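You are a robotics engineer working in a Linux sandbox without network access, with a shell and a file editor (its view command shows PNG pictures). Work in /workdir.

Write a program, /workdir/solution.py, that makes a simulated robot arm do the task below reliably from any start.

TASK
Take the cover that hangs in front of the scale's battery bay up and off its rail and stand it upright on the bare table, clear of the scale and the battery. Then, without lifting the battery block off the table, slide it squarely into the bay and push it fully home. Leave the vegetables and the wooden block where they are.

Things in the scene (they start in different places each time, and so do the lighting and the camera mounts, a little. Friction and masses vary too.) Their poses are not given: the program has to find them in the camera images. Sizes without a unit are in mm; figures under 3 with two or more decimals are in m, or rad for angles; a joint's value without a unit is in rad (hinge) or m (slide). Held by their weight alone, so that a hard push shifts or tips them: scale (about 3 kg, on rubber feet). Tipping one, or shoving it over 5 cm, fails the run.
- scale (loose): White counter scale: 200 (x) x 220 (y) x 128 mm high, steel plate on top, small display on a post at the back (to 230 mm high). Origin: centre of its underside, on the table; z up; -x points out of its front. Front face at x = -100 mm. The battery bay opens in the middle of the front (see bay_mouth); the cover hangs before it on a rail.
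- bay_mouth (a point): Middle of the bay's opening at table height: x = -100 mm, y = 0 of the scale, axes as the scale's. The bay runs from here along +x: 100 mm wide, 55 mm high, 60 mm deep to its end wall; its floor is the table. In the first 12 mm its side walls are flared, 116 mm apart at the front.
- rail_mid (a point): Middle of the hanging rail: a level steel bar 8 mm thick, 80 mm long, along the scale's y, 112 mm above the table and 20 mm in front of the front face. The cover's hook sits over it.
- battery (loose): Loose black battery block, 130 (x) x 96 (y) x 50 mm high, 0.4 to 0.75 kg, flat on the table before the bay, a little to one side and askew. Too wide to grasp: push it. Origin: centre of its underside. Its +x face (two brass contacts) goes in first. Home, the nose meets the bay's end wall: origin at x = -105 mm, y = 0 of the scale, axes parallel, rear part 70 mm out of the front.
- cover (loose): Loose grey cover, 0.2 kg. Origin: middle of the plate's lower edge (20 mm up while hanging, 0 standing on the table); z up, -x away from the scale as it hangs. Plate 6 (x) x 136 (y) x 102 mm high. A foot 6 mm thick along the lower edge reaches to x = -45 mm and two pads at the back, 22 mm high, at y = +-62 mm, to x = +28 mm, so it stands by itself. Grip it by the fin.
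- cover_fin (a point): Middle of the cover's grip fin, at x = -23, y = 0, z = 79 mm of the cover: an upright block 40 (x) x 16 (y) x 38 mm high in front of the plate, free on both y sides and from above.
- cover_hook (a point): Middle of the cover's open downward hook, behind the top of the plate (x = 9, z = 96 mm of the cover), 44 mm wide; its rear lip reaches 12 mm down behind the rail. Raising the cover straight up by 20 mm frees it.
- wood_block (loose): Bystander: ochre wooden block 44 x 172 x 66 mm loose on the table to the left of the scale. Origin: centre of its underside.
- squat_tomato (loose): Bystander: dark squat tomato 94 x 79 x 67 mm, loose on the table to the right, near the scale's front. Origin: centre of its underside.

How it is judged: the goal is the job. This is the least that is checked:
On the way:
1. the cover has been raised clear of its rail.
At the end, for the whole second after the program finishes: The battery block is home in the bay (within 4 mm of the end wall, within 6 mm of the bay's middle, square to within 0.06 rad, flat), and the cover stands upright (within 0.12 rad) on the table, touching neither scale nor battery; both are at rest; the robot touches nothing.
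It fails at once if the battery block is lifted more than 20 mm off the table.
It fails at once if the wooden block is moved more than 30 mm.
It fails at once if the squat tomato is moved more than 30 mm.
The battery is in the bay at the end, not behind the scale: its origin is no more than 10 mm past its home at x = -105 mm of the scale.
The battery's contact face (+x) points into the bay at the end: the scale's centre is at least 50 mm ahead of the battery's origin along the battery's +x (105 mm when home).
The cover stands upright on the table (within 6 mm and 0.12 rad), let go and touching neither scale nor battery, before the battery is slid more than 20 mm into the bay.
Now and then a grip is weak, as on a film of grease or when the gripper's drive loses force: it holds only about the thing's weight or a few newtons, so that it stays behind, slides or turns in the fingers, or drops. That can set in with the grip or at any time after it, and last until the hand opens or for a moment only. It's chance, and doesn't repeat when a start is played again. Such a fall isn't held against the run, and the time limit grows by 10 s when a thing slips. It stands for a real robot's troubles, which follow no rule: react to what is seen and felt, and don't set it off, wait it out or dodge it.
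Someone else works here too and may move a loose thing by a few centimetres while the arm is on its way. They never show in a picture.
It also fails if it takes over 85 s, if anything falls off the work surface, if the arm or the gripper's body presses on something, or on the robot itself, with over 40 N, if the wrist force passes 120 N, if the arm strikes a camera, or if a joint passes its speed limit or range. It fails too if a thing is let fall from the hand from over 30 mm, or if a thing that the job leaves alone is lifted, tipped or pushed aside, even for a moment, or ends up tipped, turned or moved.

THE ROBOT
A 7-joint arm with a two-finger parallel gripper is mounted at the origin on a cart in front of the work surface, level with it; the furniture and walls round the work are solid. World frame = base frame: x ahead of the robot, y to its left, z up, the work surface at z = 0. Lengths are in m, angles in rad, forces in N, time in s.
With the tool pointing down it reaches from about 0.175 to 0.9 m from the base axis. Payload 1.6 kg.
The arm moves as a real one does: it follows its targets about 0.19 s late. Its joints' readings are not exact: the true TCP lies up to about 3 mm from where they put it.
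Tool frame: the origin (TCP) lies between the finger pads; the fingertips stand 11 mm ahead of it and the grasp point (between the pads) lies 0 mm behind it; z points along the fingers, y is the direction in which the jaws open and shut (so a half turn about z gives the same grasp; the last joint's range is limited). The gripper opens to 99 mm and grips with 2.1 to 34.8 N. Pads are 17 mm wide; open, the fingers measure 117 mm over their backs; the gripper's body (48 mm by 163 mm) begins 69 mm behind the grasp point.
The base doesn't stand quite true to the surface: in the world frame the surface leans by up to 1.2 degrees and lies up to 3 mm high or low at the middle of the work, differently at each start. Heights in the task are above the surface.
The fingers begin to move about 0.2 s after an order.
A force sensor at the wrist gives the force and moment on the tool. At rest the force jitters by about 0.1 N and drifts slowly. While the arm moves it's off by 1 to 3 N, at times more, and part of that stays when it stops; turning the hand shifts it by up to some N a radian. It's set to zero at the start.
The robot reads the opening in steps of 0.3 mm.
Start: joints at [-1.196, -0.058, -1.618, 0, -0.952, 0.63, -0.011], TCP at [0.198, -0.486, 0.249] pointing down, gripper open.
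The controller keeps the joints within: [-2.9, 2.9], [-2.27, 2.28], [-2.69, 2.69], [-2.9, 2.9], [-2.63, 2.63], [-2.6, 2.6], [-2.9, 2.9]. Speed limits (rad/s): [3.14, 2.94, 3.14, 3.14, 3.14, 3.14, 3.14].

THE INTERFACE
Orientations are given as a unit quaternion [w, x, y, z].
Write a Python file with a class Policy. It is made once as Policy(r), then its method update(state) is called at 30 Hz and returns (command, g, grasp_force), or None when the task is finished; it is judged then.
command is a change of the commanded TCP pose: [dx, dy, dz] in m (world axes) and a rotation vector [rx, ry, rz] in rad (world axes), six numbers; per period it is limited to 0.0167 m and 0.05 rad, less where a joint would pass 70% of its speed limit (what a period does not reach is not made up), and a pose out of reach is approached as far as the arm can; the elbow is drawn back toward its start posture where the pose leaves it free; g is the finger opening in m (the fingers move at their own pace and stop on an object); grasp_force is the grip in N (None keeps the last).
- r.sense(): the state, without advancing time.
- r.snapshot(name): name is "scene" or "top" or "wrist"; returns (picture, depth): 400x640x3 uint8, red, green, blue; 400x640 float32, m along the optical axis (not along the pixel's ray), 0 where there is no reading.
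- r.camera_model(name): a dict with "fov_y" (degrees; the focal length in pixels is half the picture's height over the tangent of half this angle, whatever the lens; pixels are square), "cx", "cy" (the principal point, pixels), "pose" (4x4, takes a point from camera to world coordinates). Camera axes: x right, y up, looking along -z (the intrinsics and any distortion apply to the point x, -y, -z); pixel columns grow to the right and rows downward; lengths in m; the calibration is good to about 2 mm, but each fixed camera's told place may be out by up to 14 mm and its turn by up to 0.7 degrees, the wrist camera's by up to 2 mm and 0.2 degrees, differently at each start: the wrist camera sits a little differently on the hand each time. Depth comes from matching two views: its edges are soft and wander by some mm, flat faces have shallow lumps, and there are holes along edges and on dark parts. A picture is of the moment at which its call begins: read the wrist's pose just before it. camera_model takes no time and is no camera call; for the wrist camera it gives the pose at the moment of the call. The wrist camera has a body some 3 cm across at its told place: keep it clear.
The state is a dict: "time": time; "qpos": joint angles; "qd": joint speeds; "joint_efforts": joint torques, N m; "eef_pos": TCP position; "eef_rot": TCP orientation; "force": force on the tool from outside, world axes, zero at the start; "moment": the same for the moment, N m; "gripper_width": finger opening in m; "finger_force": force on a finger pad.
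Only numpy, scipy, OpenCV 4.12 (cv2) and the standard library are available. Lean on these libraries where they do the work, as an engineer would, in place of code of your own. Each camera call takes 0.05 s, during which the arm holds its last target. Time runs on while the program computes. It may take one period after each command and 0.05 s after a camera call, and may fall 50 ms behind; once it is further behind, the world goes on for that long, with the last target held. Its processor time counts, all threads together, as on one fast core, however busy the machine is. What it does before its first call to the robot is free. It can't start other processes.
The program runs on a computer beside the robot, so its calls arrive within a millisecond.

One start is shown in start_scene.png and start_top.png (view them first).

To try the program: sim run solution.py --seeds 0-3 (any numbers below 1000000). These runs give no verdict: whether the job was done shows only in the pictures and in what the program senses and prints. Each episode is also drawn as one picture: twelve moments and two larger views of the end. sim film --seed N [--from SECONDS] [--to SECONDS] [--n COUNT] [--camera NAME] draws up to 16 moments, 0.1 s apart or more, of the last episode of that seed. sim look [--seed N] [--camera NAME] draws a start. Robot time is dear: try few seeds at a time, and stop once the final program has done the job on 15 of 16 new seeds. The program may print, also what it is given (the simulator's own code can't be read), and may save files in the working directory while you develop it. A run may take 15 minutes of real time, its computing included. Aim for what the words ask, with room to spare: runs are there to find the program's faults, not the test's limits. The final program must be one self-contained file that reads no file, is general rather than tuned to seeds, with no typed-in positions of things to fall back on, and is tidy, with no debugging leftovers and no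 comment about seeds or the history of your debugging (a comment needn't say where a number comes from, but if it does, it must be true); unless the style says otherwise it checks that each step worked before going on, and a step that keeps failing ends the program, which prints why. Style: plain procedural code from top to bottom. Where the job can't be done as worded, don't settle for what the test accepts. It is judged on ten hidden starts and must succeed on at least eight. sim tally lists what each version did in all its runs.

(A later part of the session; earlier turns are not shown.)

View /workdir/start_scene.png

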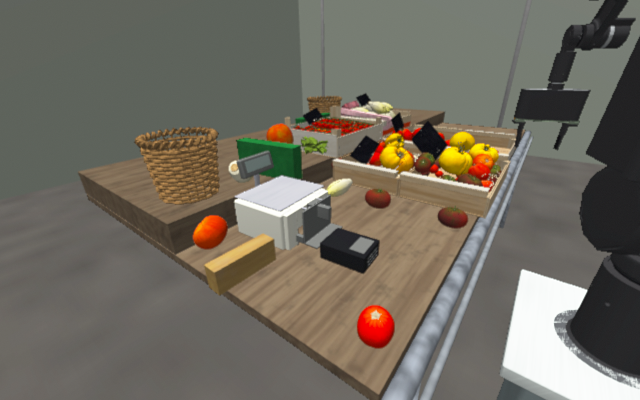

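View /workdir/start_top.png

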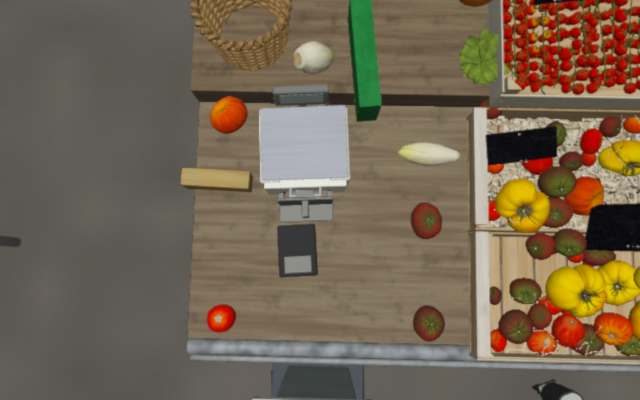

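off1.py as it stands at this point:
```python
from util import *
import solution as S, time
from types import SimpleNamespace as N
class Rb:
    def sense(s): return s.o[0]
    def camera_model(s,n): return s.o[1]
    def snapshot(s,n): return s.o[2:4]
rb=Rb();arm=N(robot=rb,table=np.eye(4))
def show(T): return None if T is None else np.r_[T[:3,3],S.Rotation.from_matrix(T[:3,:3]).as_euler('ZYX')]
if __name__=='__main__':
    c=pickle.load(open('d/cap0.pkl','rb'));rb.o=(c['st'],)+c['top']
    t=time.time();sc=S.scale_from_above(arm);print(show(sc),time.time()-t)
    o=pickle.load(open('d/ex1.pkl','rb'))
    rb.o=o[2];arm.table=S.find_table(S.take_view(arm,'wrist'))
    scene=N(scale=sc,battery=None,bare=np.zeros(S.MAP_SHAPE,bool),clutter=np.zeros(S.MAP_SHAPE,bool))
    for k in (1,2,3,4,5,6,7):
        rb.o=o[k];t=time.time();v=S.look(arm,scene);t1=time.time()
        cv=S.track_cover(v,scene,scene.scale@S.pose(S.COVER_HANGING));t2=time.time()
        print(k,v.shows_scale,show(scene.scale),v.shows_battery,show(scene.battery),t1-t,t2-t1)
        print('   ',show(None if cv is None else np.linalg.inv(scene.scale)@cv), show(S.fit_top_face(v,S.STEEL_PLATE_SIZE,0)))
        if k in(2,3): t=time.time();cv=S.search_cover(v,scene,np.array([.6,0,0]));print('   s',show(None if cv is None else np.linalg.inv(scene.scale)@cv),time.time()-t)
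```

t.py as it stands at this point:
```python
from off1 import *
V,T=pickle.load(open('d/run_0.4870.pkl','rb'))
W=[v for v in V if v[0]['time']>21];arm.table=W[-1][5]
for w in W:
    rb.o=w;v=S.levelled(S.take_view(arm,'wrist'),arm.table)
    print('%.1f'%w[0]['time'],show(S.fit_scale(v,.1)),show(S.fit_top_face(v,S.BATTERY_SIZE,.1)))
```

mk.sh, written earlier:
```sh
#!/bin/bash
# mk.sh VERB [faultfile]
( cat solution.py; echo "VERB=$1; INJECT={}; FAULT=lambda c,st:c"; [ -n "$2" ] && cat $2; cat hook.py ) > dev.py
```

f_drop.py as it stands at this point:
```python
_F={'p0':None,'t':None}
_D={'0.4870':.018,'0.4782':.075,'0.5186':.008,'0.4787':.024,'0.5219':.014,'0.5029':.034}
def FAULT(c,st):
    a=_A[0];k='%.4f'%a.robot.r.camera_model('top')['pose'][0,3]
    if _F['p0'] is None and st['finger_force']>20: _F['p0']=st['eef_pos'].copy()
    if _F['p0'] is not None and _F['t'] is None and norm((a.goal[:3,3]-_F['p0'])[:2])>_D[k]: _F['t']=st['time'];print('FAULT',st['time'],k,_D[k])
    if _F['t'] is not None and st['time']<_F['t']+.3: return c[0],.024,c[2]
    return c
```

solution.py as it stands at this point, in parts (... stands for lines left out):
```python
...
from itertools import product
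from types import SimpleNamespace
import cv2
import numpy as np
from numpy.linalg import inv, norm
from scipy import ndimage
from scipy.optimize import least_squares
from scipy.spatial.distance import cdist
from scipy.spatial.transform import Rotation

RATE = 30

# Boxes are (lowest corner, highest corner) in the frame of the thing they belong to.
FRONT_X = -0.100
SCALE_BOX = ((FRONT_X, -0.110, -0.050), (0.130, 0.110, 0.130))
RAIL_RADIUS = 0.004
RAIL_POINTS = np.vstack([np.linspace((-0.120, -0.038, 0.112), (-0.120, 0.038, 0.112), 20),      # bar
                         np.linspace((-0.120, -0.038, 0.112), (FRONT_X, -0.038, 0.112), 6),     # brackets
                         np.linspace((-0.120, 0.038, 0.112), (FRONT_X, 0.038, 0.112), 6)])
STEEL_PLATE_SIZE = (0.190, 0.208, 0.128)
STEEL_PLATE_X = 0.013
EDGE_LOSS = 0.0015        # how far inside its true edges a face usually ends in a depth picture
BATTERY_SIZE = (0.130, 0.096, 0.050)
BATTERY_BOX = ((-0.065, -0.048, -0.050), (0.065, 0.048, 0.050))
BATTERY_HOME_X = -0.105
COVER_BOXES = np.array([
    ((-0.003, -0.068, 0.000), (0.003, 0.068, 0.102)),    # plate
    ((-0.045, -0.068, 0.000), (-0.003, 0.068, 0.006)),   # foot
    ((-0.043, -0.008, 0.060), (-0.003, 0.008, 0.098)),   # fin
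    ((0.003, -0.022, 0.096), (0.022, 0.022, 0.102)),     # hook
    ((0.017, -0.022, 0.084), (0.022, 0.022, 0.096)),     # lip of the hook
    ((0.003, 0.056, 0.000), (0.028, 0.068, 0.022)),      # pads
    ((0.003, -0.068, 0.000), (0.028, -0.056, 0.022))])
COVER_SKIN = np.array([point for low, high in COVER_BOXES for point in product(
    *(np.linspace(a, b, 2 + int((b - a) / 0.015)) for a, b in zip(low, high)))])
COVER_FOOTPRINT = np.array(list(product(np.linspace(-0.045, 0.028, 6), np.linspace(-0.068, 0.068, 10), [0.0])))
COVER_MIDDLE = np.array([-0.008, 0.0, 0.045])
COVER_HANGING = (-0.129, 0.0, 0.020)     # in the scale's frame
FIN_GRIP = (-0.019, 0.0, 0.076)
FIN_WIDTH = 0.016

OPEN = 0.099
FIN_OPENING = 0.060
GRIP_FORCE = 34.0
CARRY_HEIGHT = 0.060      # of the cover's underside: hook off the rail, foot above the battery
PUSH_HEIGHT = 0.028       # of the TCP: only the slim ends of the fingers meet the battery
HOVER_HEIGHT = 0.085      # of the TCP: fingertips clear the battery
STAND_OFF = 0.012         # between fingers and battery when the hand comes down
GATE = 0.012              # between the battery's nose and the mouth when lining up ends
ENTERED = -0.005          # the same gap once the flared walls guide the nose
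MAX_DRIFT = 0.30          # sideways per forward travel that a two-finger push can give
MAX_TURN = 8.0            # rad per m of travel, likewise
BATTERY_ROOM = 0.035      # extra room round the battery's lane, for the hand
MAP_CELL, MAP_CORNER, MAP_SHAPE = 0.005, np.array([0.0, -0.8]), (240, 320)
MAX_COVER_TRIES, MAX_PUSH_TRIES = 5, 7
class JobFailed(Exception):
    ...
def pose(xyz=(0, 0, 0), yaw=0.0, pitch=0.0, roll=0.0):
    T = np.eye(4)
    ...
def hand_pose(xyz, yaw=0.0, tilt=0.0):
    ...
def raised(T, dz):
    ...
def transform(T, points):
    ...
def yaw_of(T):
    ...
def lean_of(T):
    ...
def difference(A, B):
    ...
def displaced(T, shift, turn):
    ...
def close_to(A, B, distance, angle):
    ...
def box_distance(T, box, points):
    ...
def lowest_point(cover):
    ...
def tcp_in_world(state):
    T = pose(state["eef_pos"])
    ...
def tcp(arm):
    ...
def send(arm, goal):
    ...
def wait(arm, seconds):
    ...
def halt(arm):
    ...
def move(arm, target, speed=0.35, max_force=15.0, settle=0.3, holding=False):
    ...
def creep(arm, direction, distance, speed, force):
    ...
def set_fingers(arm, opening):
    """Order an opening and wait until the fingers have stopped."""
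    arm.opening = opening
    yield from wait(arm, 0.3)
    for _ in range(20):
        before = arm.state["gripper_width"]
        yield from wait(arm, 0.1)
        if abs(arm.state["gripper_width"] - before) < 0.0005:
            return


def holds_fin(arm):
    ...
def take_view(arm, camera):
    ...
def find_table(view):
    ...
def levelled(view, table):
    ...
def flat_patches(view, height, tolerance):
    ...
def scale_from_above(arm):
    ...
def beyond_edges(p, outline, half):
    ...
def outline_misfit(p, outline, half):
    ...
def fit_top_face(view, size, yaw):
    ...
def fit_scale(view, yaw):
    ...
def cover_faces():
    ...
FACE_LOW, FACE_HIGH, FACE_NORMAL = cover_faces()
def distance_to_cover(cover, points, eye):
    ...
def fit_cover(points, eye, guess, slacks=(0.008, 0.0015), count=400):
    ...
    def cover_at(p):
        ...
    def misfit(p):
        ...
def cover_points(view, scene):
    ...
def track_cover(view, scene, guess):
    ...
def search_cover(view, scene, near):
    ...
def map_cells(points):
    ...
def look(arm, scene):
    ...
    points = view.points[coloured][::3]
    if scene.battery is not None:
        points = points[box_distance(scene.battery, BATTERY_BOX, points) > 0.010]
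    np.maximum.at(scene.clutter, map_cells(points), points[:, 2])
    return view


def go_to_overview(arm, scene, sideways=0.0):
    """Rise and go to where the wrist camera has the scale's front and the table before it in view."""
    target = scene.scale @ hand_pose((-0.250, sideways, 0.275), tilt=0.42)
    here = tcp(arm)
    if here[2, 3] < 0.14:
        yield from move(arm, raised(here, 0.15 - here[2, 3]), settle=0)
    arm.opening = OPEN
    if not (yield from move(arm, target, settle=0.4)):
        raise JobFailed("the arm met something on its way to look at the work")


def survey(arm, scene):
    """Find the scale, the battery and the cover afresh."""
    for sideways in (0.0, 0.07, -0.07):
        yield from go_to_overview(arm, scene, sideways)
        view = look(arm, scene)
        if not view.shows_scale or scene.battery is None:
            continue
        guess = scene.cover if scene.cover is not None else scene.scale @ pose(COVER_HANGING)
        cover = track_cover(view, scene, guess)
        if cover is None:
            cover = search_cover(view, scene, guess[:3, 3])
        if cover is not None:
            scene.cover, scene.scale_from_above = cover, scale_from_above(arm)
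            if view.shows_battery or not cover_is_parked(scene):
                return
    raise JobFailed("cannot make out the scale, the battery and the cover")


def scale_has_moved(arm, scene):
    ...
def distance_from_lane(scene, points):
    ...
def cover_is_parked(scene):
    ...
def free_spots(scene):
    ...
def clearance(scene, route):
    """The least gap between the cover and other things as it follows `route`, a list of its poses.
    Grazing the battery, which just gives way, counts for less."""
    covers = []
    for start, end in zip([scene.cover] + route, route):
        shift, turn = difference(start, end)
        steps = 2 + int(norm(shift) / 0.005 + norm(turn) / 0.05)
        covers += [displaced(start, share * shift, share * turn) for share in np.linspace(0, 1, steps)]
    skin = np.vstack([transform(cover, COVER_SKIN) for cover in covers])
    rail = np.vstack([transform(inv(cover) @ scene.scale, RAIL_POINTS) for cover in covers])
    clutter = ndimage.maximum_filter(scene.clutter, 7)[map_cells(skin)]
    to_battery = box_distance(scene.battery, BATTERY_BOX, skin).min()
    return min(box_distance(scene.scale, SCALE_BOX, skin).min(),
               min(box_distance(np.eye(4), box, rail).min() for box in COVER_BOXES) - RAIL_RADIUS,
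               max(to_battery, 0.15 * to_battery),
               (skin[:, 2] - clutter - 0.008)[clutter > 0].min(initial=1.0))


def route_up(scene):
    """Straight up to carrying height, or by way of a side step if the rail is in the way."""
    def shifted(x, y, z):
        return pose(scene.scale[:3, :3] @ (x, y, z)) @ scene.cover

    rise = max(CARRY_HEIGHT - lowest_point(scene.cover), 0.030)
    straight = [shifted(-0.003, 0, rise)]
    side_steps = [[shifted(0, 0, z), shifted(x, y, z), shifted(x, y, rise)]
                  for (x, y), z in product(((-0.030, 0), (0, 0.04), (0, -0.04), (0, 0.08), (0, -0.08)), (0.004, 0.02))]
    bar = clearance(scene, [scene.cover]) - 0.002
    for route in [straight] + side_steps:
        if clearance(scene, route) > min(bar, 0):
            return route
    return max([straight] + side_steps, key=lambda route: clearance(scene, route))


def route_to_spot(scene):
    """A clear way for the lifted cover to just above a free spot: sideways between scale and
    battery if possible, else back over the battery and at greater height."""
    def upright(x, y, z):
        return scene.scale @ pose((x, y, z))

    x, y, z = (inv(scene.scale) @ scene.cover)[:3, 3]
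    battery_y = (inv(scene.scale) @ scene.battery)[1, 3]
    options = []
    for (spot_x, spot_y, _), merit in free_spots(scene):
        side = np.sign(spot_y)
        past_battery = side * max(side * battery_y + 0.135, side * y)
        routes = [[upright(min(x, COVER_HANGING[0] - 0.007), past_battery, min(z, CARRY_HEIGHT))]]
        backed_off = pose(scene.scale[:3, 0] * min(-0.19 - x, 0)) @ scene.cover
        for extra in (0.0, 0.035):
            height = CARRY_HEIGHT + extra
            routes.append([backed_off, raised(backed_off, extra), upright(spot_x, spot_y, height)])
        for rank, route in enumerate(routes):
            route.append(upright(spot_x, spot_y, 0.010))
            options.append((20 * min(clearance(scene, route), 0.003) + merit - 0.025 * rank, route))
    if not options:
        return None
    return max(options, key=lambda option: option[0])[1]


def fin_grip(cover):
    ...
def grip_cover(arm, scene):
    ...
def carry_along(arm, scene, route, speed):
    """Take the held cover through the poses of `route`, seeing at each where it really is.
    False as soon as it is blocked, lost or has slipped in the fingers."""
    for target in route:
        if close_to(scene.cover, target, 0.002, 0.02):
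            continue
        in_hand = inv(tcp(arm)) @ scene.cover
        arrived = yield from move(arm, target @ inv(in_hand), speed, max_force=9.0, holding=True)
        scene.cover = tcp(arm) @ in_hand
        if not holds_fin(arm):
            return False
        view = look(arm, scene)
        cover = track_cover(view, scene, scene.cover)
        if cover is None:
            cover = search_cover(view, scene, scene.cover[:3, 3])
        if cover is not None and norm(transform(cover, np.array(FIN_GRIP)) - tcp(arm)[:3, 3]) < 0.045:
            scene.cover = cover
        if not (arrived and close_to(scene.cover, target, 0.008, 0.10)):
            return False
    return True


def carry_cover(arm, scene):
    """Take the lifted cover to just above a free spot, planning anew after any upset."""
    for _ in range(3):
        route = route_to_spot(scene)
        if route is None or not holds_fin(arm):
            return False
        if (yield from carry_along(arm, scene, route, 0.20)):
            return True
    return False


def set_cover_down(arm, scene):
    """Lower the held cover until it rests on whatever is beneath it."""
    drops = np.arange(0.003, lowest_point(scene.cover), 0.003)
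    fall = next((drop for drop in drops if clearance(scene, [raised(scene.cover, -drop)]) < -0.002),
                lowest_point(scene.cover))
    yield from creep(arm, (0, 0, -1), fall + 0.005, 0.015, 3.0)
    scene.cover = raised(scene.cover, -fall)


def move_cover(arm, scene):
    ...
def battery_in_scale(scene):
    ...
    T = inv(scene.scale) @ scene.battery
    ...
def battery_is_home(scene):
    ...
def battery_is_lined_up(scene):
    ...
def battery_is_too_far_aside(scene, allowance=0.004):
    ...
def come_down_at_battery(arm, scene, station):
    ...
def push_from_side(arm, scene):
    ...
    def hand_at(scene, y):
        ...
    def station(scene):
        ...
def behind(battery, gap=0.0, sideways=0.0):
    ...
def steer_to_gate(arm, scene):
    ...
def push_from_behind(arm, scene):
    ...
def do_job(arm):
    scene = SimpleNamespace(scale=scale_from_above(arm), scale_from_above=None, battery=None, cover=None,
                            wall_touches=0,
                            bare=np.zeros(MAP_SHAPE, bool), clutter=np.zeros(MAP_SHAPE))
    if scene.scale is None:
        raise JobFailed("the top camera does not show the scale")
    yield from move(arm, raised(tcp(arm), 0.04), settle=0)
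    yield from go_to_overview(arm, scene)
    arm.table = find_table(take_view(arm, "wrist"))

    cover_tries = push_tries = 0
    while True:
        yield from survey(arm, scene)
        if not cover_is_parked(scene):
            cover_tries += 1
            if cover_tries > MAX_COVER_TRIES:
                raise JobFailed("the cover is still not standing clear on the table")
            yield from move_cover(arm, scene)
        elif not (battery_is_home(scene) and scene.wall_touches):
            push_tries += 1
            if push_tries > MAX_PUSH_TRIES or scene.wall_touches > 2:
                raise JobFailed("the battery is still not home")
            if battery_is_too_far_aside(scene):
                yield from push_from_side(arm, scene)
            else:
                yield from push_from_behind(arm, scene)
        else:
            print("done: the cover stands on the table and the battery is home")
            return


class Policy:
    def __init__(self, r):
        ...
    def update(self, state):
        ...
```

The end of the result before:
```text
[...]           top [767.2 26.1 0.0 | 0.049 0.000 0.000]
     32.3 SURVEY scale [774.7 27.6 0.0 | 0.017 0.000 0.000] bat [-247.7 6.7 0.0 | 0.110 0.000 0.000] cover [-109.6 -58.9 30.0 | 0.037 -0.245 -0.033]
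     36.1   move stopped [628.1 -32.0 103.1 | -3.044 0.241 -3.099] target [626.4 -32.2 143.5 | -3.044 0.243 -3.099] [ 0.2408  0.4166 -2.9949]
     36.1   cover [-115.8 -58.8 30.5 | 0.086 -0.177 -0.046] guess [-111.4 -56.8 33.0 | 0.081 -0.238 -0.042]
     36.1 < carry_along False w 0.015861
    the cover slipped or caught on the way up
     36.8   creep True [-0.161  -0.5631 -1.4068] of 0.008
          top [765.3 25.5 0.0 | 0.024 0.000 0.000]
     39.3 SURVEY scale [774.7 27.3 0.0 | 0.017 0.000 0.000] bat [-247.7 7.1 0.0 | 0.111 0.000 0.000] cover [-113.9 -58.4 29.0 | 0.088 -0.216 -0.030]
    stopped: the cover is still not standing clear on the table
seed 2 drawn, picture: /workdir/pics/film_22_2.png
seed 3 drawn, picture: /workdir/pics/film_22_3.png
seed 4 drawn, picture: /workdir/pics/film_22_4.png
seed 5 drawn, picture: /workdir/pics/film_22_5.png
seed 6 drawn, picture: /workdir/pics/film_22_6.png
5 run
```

```bash
cd /workdir; cat > t.py <<'E'
from off1 import *
import sys
V,T=pickle.load(open('d/run_0.4782.pkl','rb'))
arm.table=V[-1][5];ims=[]
scene=N(scale=S.pose((.75,0,0),-.09),battery=None,bare=np.zeros(S.MAP_SHAPE,bool),clutter=np.zeros(S.MAP_SHAPE))
for w in V[1:9]:
    rb.o=w;v=S.look(arm,scene)
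    scene.cover=scene.scale@S.pose(S.COVER_HANGING)
    print(w[0]['time'],v.shows_scale,v.shows_battery,show(np.linalg.inv(scene.scale)@scene.battery),list(S.free_spots(scene)))
    im=np.zeros(S.MAP_SHAPE+(3,),'u1');im[scene.bare]=120;im[scene.clutter>0]=(0,0,255)
    ims.append(cv2.resize(im[50:180,80:240][::-1,::-1],None,fx=2.4,fy=2.4,interpolation=0))
cv2.imwrite('d/v.png',np.vstack([np.hstack(ims[:4]),np.hstack(ims[4:])]))
E
python3 t.py
```

View /workdir/d/v.png

```text
4.0 True True [-0.2442  0.0148  0.      0.0609  0.      0.    ] [(array([-0.16,  0.21,  0.  ]), np.float64(0.018017938876567392)), (array([-0.23, -0.28,  0.  ]), np.float64(0.009728283574428339))]
5.325 True True [-0.243   0.0149  0.      0.061   0.      0.    ] [(array([-0.16,  0.21,  0.  ]), np.float64(0.018017938876567396)), (array([-0.23, -0.19,  0.  ]), np.float64(0.01778586627215881))]
6.525 False False [-0.243   0.0149  0.      0.061   0.      0.    ] [(array([-0.16,  0.21,  0.  ]), np.float64(0.018017938876567396)), (array([-0.23, -0.19,  0.  ]), np.float64(0.01778586627215881))]
10.5417 True True [-0.2447  0.0154  0.      0.0651  0.      0.    ] [(array([-0.16,  0.21,  0.  ]), np.float64(0.018017938876567392)), (array([-0.23, -0.19,  0.  ]), np.float64(0.017785866272158807))]
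11.8083 True True [-0.2432  0.0151  0.      0.0623  0.      0.    ] [(array([-0.16,  0.21,  0.  ]), np.float64(0.018017938876567396)), (array([-0.23, -0.19,  0.  ]), np.float64(0.017785866272158814))]
12.9583 False False [-0.2432  0.0151  0.      0.0623  0.      0.    ] [(array([-0.16,  0.21,  0.  ]), np.float64(0.018017938876567396)), (array([-0.23, -0.19,  0.  ]), np.float64(0.017785866272158814))]
14.5083 True False [-0.2432  0.0152  0.      0.0604  0.      0.    ] [(array([-0.16,  0.21,  0.  ]), np.float64(0.018017938876567396)), (array([-0.24, -0.25,  0.  ]), np.float64(0.022838617491469405))]
15.4417 False False [-0.2432  0.0152  0.      0.0604  0.      0.    ] [(array([-0.16,  0.21,  0.  ]), np.float64(0.018017938876567396)), (array([-0.24, -0.2 ,  0.  ]), np.float64(0.02670097270344678))]
```

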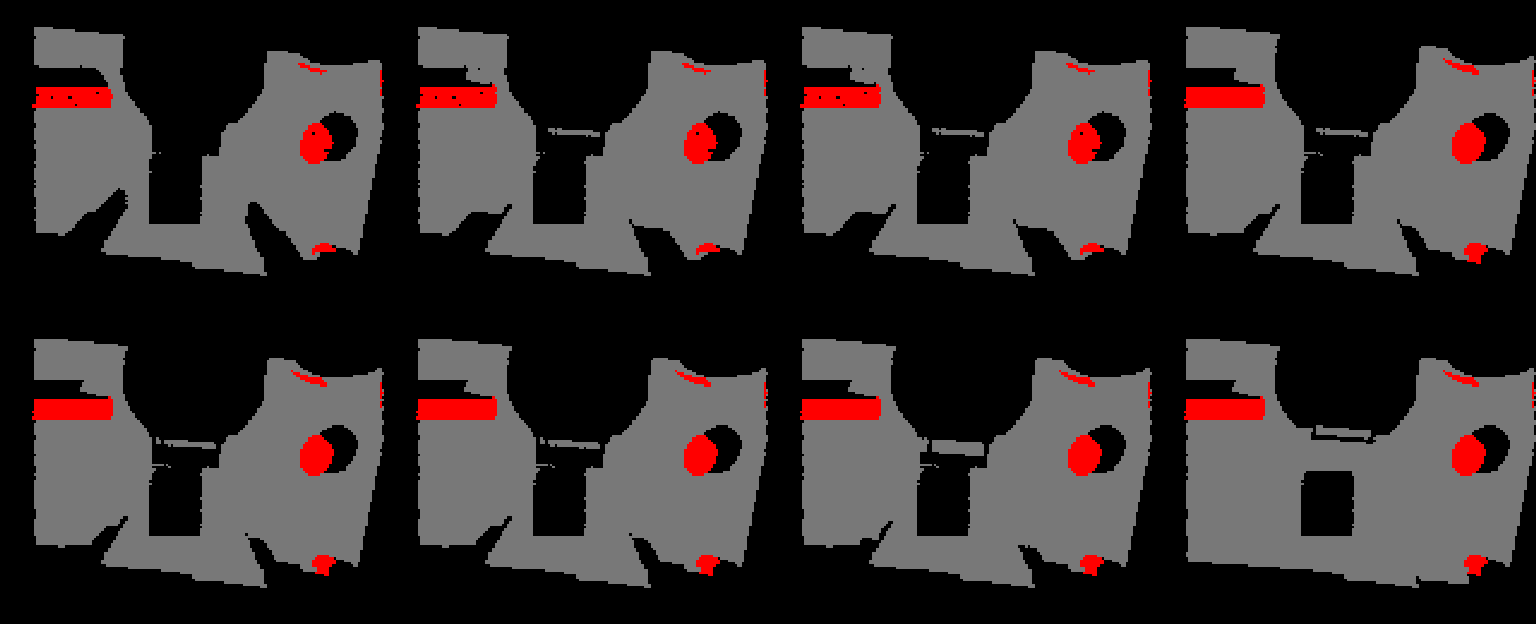

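```bash
cd /workdir; rm d/run_*; python3 - <<'E'
s=open('solution.py').read()
def rep(a,b):
    global s
    assert s.count(a)==1,(s.count(a),a)
    s=s.replace(a,b)
def between(a,b,new):
    global s
    i=s.index(a);j=s.index(b,i);s=s[:i]+new+s[j:]
rep("RAIL_RADIUS = 0.004","""BAY_SURROUND = (((FRONT_X, -0.110, 0.055), (0.130, 0.110, 0.130)),      # roof
                ((FRONT_X, 0.056, -0.050), (0.130, 0.110, 0.130)),      # side walls
                ((FRONT_X, -0.110, -0.050), (0.130, -0.056, 0.130)))
RAIL_RADIUS = 0.004""")
rep("COVER_HANGING = ","COVER_HOOK = np.array([0.009, 0.0, 0.096])\nCOVER_HANGING = ")
rep("    return min(box_distance(scene.scale, SCALE_BOX, skin).min(),","    return min(min(box_distance(scene.scale, box, skin).min() for box in BAY_SURROUND),")
between("def route_up","def route_to_spot",'''def route_up(scene):
    """A clear way up to carrying height. A cover that hangs askew is first swung straight about
    its hook, as a pad may be in the bay; one that is under the rail takes a side step."""
    def shifted(cover, x, y, z):
        return pose(scene.scale[:3, :3] @ (x, y, z)) @ cover

    x, y, z = transform(inv(scene.scale) @ scene.cover, COVER_HOOK) - COVER_HOOK
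    straightened = scene.scale @ pose((min(x, COVER_HANGING[0]), y, max(z, 0.002)))
    hangs = z > 0.010 and x > COVER_HANGING[0] - 0.020
    side_steps = [None, *product(((-0.030, 0), (0, 0.04), (0, -0.04), (0, 0.08), (0, -0.08)), (0.004, 0.02))]
    good_enough = min(clearance(scene, [scene.cover]), 0) - 0.002
    options = []
    for side_step, start in product(side_steps, (straightened, scene.cover) if hangs else (scene.cover,)):
        rise = max(CARRY_HEIGHT - lowest_point(start), 0.020)
        if side_step is None:
            route = [start, shifted(start, -0.003, 0, rise)]
        else:
            (x, y), z = side_step
            route = [start, shifted(start, 0, 0, z), shifted(start, x, y, z), shifted(start, x, y, rise)]
        options.append((clearance(scene, route), route))
        if options[-1][0] > good_enough:
            break
    return max(options, key=lambda option: option[0])[1]


''')
between("def carry_cover","def set_cover_down",'''def carry_cover(arm, scene):
    """Take the lifted cover to just above a free spot, planning anew if it shifts or catches."""
    for _ in range(3):
        sagged = lowest_point(scene.cover) < CARRY_HEIGHT - 0.008
        if sagged and distance_from_lane(scene, transform(scene.cover, COVER_FOOTPRINT)) < -0.020:
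            if not (yield from carry_along(arm, scene, route_up(scene), 0.10)):
                return False
        route = route_to_spot(scene)
        if route is not None and (yield from carry_along(arm, scene, route, 0.20)):
            return True
        if route is None or not holds_fin(arm):
            break
    return False


''')
rep("if close_to(scene.cover, target, 0.002, 0.02):","if close_to(scene.cover, target, 0.003, 0.025):")
rep("def go_to_overview(arm, scene, sideways=0.0):","def go_to_overview(arm, scene, sideways, opening):")
rep("    arm.opening = OPEN\n    if not","    arm.opening = opening\n    if not")
rep("go_to_overview(arm, scene, sideways)\n","go_to_overview(arm, scene, sideways, OPEN)\n")
rep("""    yield from go_to_overview(arm, scene)
    arm.table = find_table(take_view(arm, "wrist"))
""","""    yield from go_to_overview(arm, scene, 0.0, 0.0)     # shut fingers hide less of the table at the sides
    arm.table = find_table(take_view(arm, "wrist"))
    look(arm, scene)
    yield from set_fingers(arm, OPEN)
""")
open('solution.py','w').write(s)
h=open('hook.py').read();h=h[:h.index('_sfa=')]+'''
_ru,_rs=route_up,route_to_spot
def route_up(s):
    r=_ru(s)
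    if len(r)>2 or not close_to(r[0],s.cover,.003,.025): print('      route_up',[_show(inv(s.scale)@x) for x in r],clearance(s,r))
    return r
def route_to_spot(s):
    r=_rs(s);print('      route',r and (len(r),round(clearance(s,r),4)));return r
''';open('hook.py','w').write(h)
E
sed -i "s/_D=.*/_D={'0.4870':.030,'0.4782':.060,'0.5186':.008,'0.4845':.040,'0.5219':.036,'0.5029':.034}/; s/st\['finger_force'\]>20/st['finger_force']>20 and st['gripper_width']>.01/" f_drop.py
./mk.sh 0 f_drop.py; sim run dev.py --seeds 1,3,4,6,7
```

```text
seed 1: ran (55.07 s, 0.27 s of it while the program computed)
  peaks (forces smoothed over 0.04 s; joint_speed as a share of its limit): {'wrist_N': 14.54, 'joint_speed': 0.52}
  printed:
    key 0.5219
      5.2 SURVEY scale [760.0 33.7 0.0 | 0.141 0.000 0.000] bat [-244.9 -42.2 0.0 | 0.019 0.000 0.000] cover [-128.1 0.8 20.5 | -0.001 -0.009 0.002]
          route (2, np.float64(0.0048))
    FAULT 9.5583 0.5219 0.036
     10.3   move stopped [601.4 68.5 138.1 | -3.001 0.006 3.141] target [594.7 102.8 136.6 | -3.000 0.003 3.140] [ 0.4093 -0.1696  2.2597]
     10.3 < carry_along False w 0.000933
     10.3 < carry_cover False w 0.000933
    the cover slipped or caught on the way to its spot
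     12.7   cover [-124.3 58.9 -0.1 | -0.120 0.003 0.000] guess [-133.0 58.2 61.3 | -0.000 -0.003 -0.001]
     12.7 SURVEY scale [759.9 33.6 0.0 | 0.142 0.000 0.000] bat [-244.7 -41.9 0.0 | 0.013 0.000 0.000] cover [-124.3 58.9 -0.1 | -0.120 0.003 0.000]
          route_up ['[-123.4 58.0 0.2 | -0.119 0.002 -0.000]', '[-123.4 58.0 4.2 | -0.119 0.002 -0.000]', '[-153.4 58.0 4.2 | -0.119 0.002 -0.000]', '[-153.4 58.0 60.1 | -0.119 0.002 -0.000]'] -0.0018111550298049255
     17.1   cover [-126.8 55.3 0.2 | -0.109 -0.001 0.002] guess [-152.1 57.4 5.8 | -0.119 -0.000 -0.000]
     17.1 < carry_along False w 0.015861
    the cover slipped or caught on the way up
     17.7   creep False [-1.2536 -0.0261 -6.5758] of 0.0050644879574496945
     20.4 SURVEY scale [760.0 33.5 0.0 | 0.137 0.000 0.000] bat [-244.3 -43.0 0.0 | 0.019 0.000 0.000] cover [-128.0 54.3 0.0 | -0.108 -0.001 0.000]
          route_up ['[-127.2 54.3 0.2 | -0.108 -0.001 0.003]', '[-127.2 54.3 4.2 | -0.108 -0.001 0.003]', '[-157.2 54.3 4.2 | -0.108 -0.001 0.003]', '[-157.2 54.3 60.2 | -0.108 -0.001 0.003]'] -0.0030865853837055146
          route (2, np.float64(0.0099))
     29.4   creep True [ 0.1979  0.9866 -9.5711] of 0.015746127605266245
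     32.3 SURVEY scale [760.0 33.1 0.0 | 0.138 0.000 0.000] bat [-270.0 -51.1 0.0 | 0.197 0.000 0.000] cover [-161.2 199.6 -0.0 | 0.001 0.001 0.000]
     41.3 SURVEY scale [760.0 33.8 0.0 | 0.138 0.000 0.000] bat [-259.9 -0.7 0.0 | 0.003 0.000 0.000] cover [-161.3 199.0 -0.1 | 0.000 0.004 -0.001]
     51.4   creep True [6.6321 0.9811 0.0392] of 0.014
     53.7 SURVEY scale [760.0 33.2 0.0 | 0.138 0.000 0.000] bat [-106.2 -1.2 0.0 | -0.007 0.000 0.000] cover [-161.6 199.4 -0.1 | 0.004 0.006 0.002]
    done: the cover stands on the table and the battery is home
seed 3: ran (30.2 s, 0.22 s of it while the program computed)
  peaks (forces smoothed over 0.04 s; joint_speed as a share of its limit): {'wrist_N': 13.79, 'joint_speed': 0.4}
  printed:
    key 0.4782
      5.0 SURVEY scale [750.4 -3.4 0.0 | -0.089 0.000 0.000] bat [-244.5 14.7 0.0 | 0.061 0.000 0.000] cover [-129.0 3.9 20.5 | 0.003 -0.001 0.000]
          route (4, np.float64(0.005))
    FAULT 9.525 0.4782 0.06
     10.2   move stopped [545.5 18.5 136.7 | 3.058 0.003 3.141] target [543.6 18.7 135.8 | 3.058 0.001 -3.141] [0.0131 0.1406 0.2029]
     10.2   cover [-187.4 3.5 50.4 | -0.023 0.002 0.002] guess [-188.0 3.9 60.5 | 0.002 -0.003 0.001]
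     10.2 < carry_along False w 0.015861
          route (2, np.float64(0.0117))
     14.6   creep True [ -0.6118  -0.5949 -10.9208] of 0.015487749814736416
     17.4 SURVEY scale [750.4 -3.9 0.0 | -0.091 0.000 0.000] bat [-244.6 14.9 0.0 | 0.064 0.000 0.000] cover [-238.0 -201.6 -0.0 | 0.005 0.002 -0.002]
     26.6   creep True [ 4.9343 -0.5848  0.1228] of 0.014
     28.8 SURVEY scale [750.5 -3.2 0.0 | -0.091 0.000 0.000] bat [-107.1 -1.8 0.0 | 0.001 0.000 0.000] cover [-237.9 -202.3 0.1 | -0.000 -0.002 -0.001]
    done: the cover stands on the table and the battery is home
seed 4: ran (37.36 s, 0.29 s of it while the program computed)
  peaks (forces smoothed over 0.04 s; joint_speed as a share of its limit): {'wrist_N': 13.19, 'joint_speed': 0.41}
  printed:
    key 0.5186
      5.1 SURVEY scale [754.5 30.7 0.0 | 0.059 0.000 0.000] bat [-248.1 -3.9 0.0 | -0.136 0.000 0.000] cover [-128.3 -1.9 20.2 | 0.005 -0.003 -0.001]
          route (2, np.float64(0.0043))
    FAULT 9.4167 0.5186 0.008
     10.2   move stopped [602.7 39.6 138.3 | -3.085 0.006 -3.140] target [592.5 152.7 136.7 | -3.081 0.006 -3.135] [-0.3741  0.1354  1.7896]
     10.2 < carry_along False w 0.000933
     10.2 < carry_cover False w 0.000933
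    the cover slipped or caught on the way to its spot
     12.5   cover [-124.8 11.5 20.1 | 0.068 -0.071 0.037] guess [-132.4 18.2 61.6 | -0.002 0.000 0.004]
     12.5 SURVEY scale [754.7 30.5 0.0 | 0.058 0.000 0.000] bat [-248.4 -3.8 0.0 | -0.132 0.000 0.000] cover [-124.8 11.5 20.1 | 0.068 -0.071 0.037]
          route_up ['[-131.5 10.2 19.8 | 0.000 0.000 0.000]', '[-134.5 10.2 60.0 | 0.000 0.000 0.000]'] -0.000921689342057188
          route (2, np.float64(0.0065))
     21.3   creep True [ -0.6576   0.374  -11.009 ] of 0.01615399141586532
     24.2 SURVEY scale [754.7 30.4 0.0 | 0.057 0.000 0.000] bat [-248.4 -4.0 0.0 | -0.127 0.000 0.000] cover [-262.5 197.4 -0.0 | 0.003 0.002 0.001]
     33.8   creep True [4.9219 0.2919 0.1927] of 0.014
     36.0 SURVEY scale [754.8 30.5 0.0 | 0.058 0.000 0.000] bat [-106.8 -1.0 0.0 | 0.018 0.000 0.000] cover [-261.9 197.9 0.1 | 0.002 -0.004 0.004]
    done: the cover stands on the table and the battery is home
seed 6: ran (44.53 s, 0.47 s of it while the program computed)
  peaks (forces smoothed over 0.04 s; joint_speed as a share of its limit): {'wrist_N': 13.55, 'joint_speed': 0.39}
  printed:
    key 0.5029
      5.1 SURVEY scale [774.6 27.0 0.0 | 0.013 0.000 0.000] bat [-247.7 6.4 0.0 | 0.112 0.000 0.000] cover [-128.2 3.7 20.4 | 0.003 -0.007 0.001]
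          route (2, np.float64(0.0039))
    FAULT 9.5333 0.5029 0.034
     10.3   move stopped [625.3 -27.3 138.7 | -3.123 0.007 -3.140] target [623.4 -102.3 136.8 | -3.129 0.006 -3.139] [-0.0429  0.0836  1.9114]
     10.3 < carry_along False w 0.000933
     10.3 < carry_cover False w 0.000933
    the cover slipped or caught on the way to its spot
     12.7   cover [-120.1 -47.2 28.0 | 0.076 -0.143 0.071] guess [-131.4 -53.0 61.9 | 0.005 -0.001 0.001]
     12.7 SURVEY scale [774.5 27.5 0.0 | 0.016 0.000 0.000] bat [-247.6 6.6 0.0 | 0.110 0.000 0.000] cover [-120.1 -47.2 28.0 | 0.076 -0.143 0.071]
          route_up ['[-134.0 -53.5 27.3 | 0.000 0.000 0.000]', '[-137.0 -53.5 60.0 | 0.000 0.000 0.000]'] -0.010609211335034521
     16.4   cover [-124.9 -52.0 28.4 | 0.008 -0.056 0.018] guess [-130.0 -52.0 27.9 | 0.007 -0.013 0.006]
     16.4 < carry_along False w 0.015861
    the cover slipped or caught on the way up
     17.1   creep True [-1.6129 -0.9618  0.4429] of 0.008
     19.5   cover [-114.1 -58.1 29.0 | 0.116 -0.190 -0.019] guess [-124.6 -52.9 25.4 | 0.010 -0.056 0.018]
     19.5 SURVEY scale [774.7 27.3 0.0 | 0.014 0.000 0.000] bat [-247.7 6.5 0.0 | 0.116 0.000 0.000] cover [-114.1 -58.1 29.0 | 0.116 -0.190 -0.019]
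          route_up ['[-132.2 -57.2 28.3 | -0.000 0.000 0.000]', '[-135.2 -57.2 60.0 | -0.000 0.000 0.000]'] -0.0037487257356520996
          route (2, np.float64(0.0075))
     28.1   creep True [ -0.6477  -1.0033 -12.1906] of 0.01580989021897194
     31.1 SURVEY scale [774.7 27.5 0.0 | 0.015 0.000 0.000] bat [-248.8 6.5 0.0 | 0.095 0.000 0.000] cover [-279.1 -201.5 -0.0 | 0.006 -0.002 0.003]
     40.9   creep True [ 6.6211 -0.1291  0.0939] of 0.014
     43.1 SURVEY scale [774.6 27.3 0.0 | 0.015 0.000 0.000] bat [-106.1 -1.1 0.0 | -0.001 0.000 0.000] cover [-279.2 -201.5 -0.2 | 0.003 -0.003 0.001]
    done: the cover stands on the table and the battery is home
seed 7: ran (38.76 s, 0.28 s of it while the program computed)
  peaks (forces smoothed over 0.04 s; joint_speed as a share of its limit): {'wrist_N': 12.66, 'joint_speed': 0.39}
  printed:
    key 0.4845
      5.2 SURVEY scale [762.2 32.6 0.0 | -0.068 0.000 0.000] bat [-248.8 14.4 0.0 | -0.053 0.000 0.000] cover [-128.6 0.3 20.2 | -0.001 -0.002 0.003]
          route (2, np.float64(0.004))
    FAULT 9.6917 0.4845 0.04
     10.4   move stopped [607.1 -19.3 138.3 | 3.075 0.006 -3.142] target [600.3 -77.9 136.6 | 3.073 0.003 3.141] [-0.0937 -0.0021  2.2905]
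     10.4 < carry_along False w 0.000933
     10.4 < carry_cover False w 0.000933
    the cover slipped or caught on the way to its spot
     12.8   cover [-123.6 -68.8 -0.0 | -0.116 -0.001 0.000] guess [-131.4 -61.7 61.6 | 0.006 -0.003 -0.001]
     12.8 SURVEY scale [761.6 32.0 0.0 | -0.072 0.000 0.000] bat [-248.3 14.1 0.0 | -0.050 0.000 0.000] cover [-123.6 -68.8 -0.0 | -0.116 -0.001 0.000]
          route_up ['[-123.4 -67.6 -1.1 | -0.119 -0.003 0.007]', '[-123.4 -67.6 2.9 | -0.119 -0.003 0.007]', '[-153.4 -67.6 2.9 | -0.119 -0.003 0.007]', '[-153.4 -67.6 60.6 | -0.119 -0.003 0.007]'] -0.0012268173908935337
          route (2, np.float64(0.0101))
     22.1   creep True [ -0.4817  -0.825  -13.0606] of 0.01627867333691129
     25.1 SURVEY scale [762.0 32.4 0.0 | -0.070 0.000 0.000] bat [-255.6 16.1 0.0 | -0.132 0.000 0.000] cover [-230.7 -201.3 -0.2 | -0.010 0.003 0.004]
     35.1   creep True [ 6.4784 -0.6791  0.072 ] of 0.014
     37.4 SURVEY scale [762.1 32.4 0.0 | -0.069 0.000 0.000] bat [-106.3 -1.0 0.0 | 0.005 0.000 0.000] cover [-231.5 -201.5 -0.2 | -0.021 0.003 0.000]
    done: the cover stands on the table and the battery is home
seed 1 drawn, picture: /workdir/pics/film_27_1.png
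seed 3 drawn, picture: /workdir/pics/film_27_3.png
seed 4 drawn, picture: /workdir/pics/film_27_4.png
seed 6 drawn, picture: /workdir/pics/film_27_6.png
seed 7 drawn, picture: /workdir/pics/film_27_7.png
5 run
```

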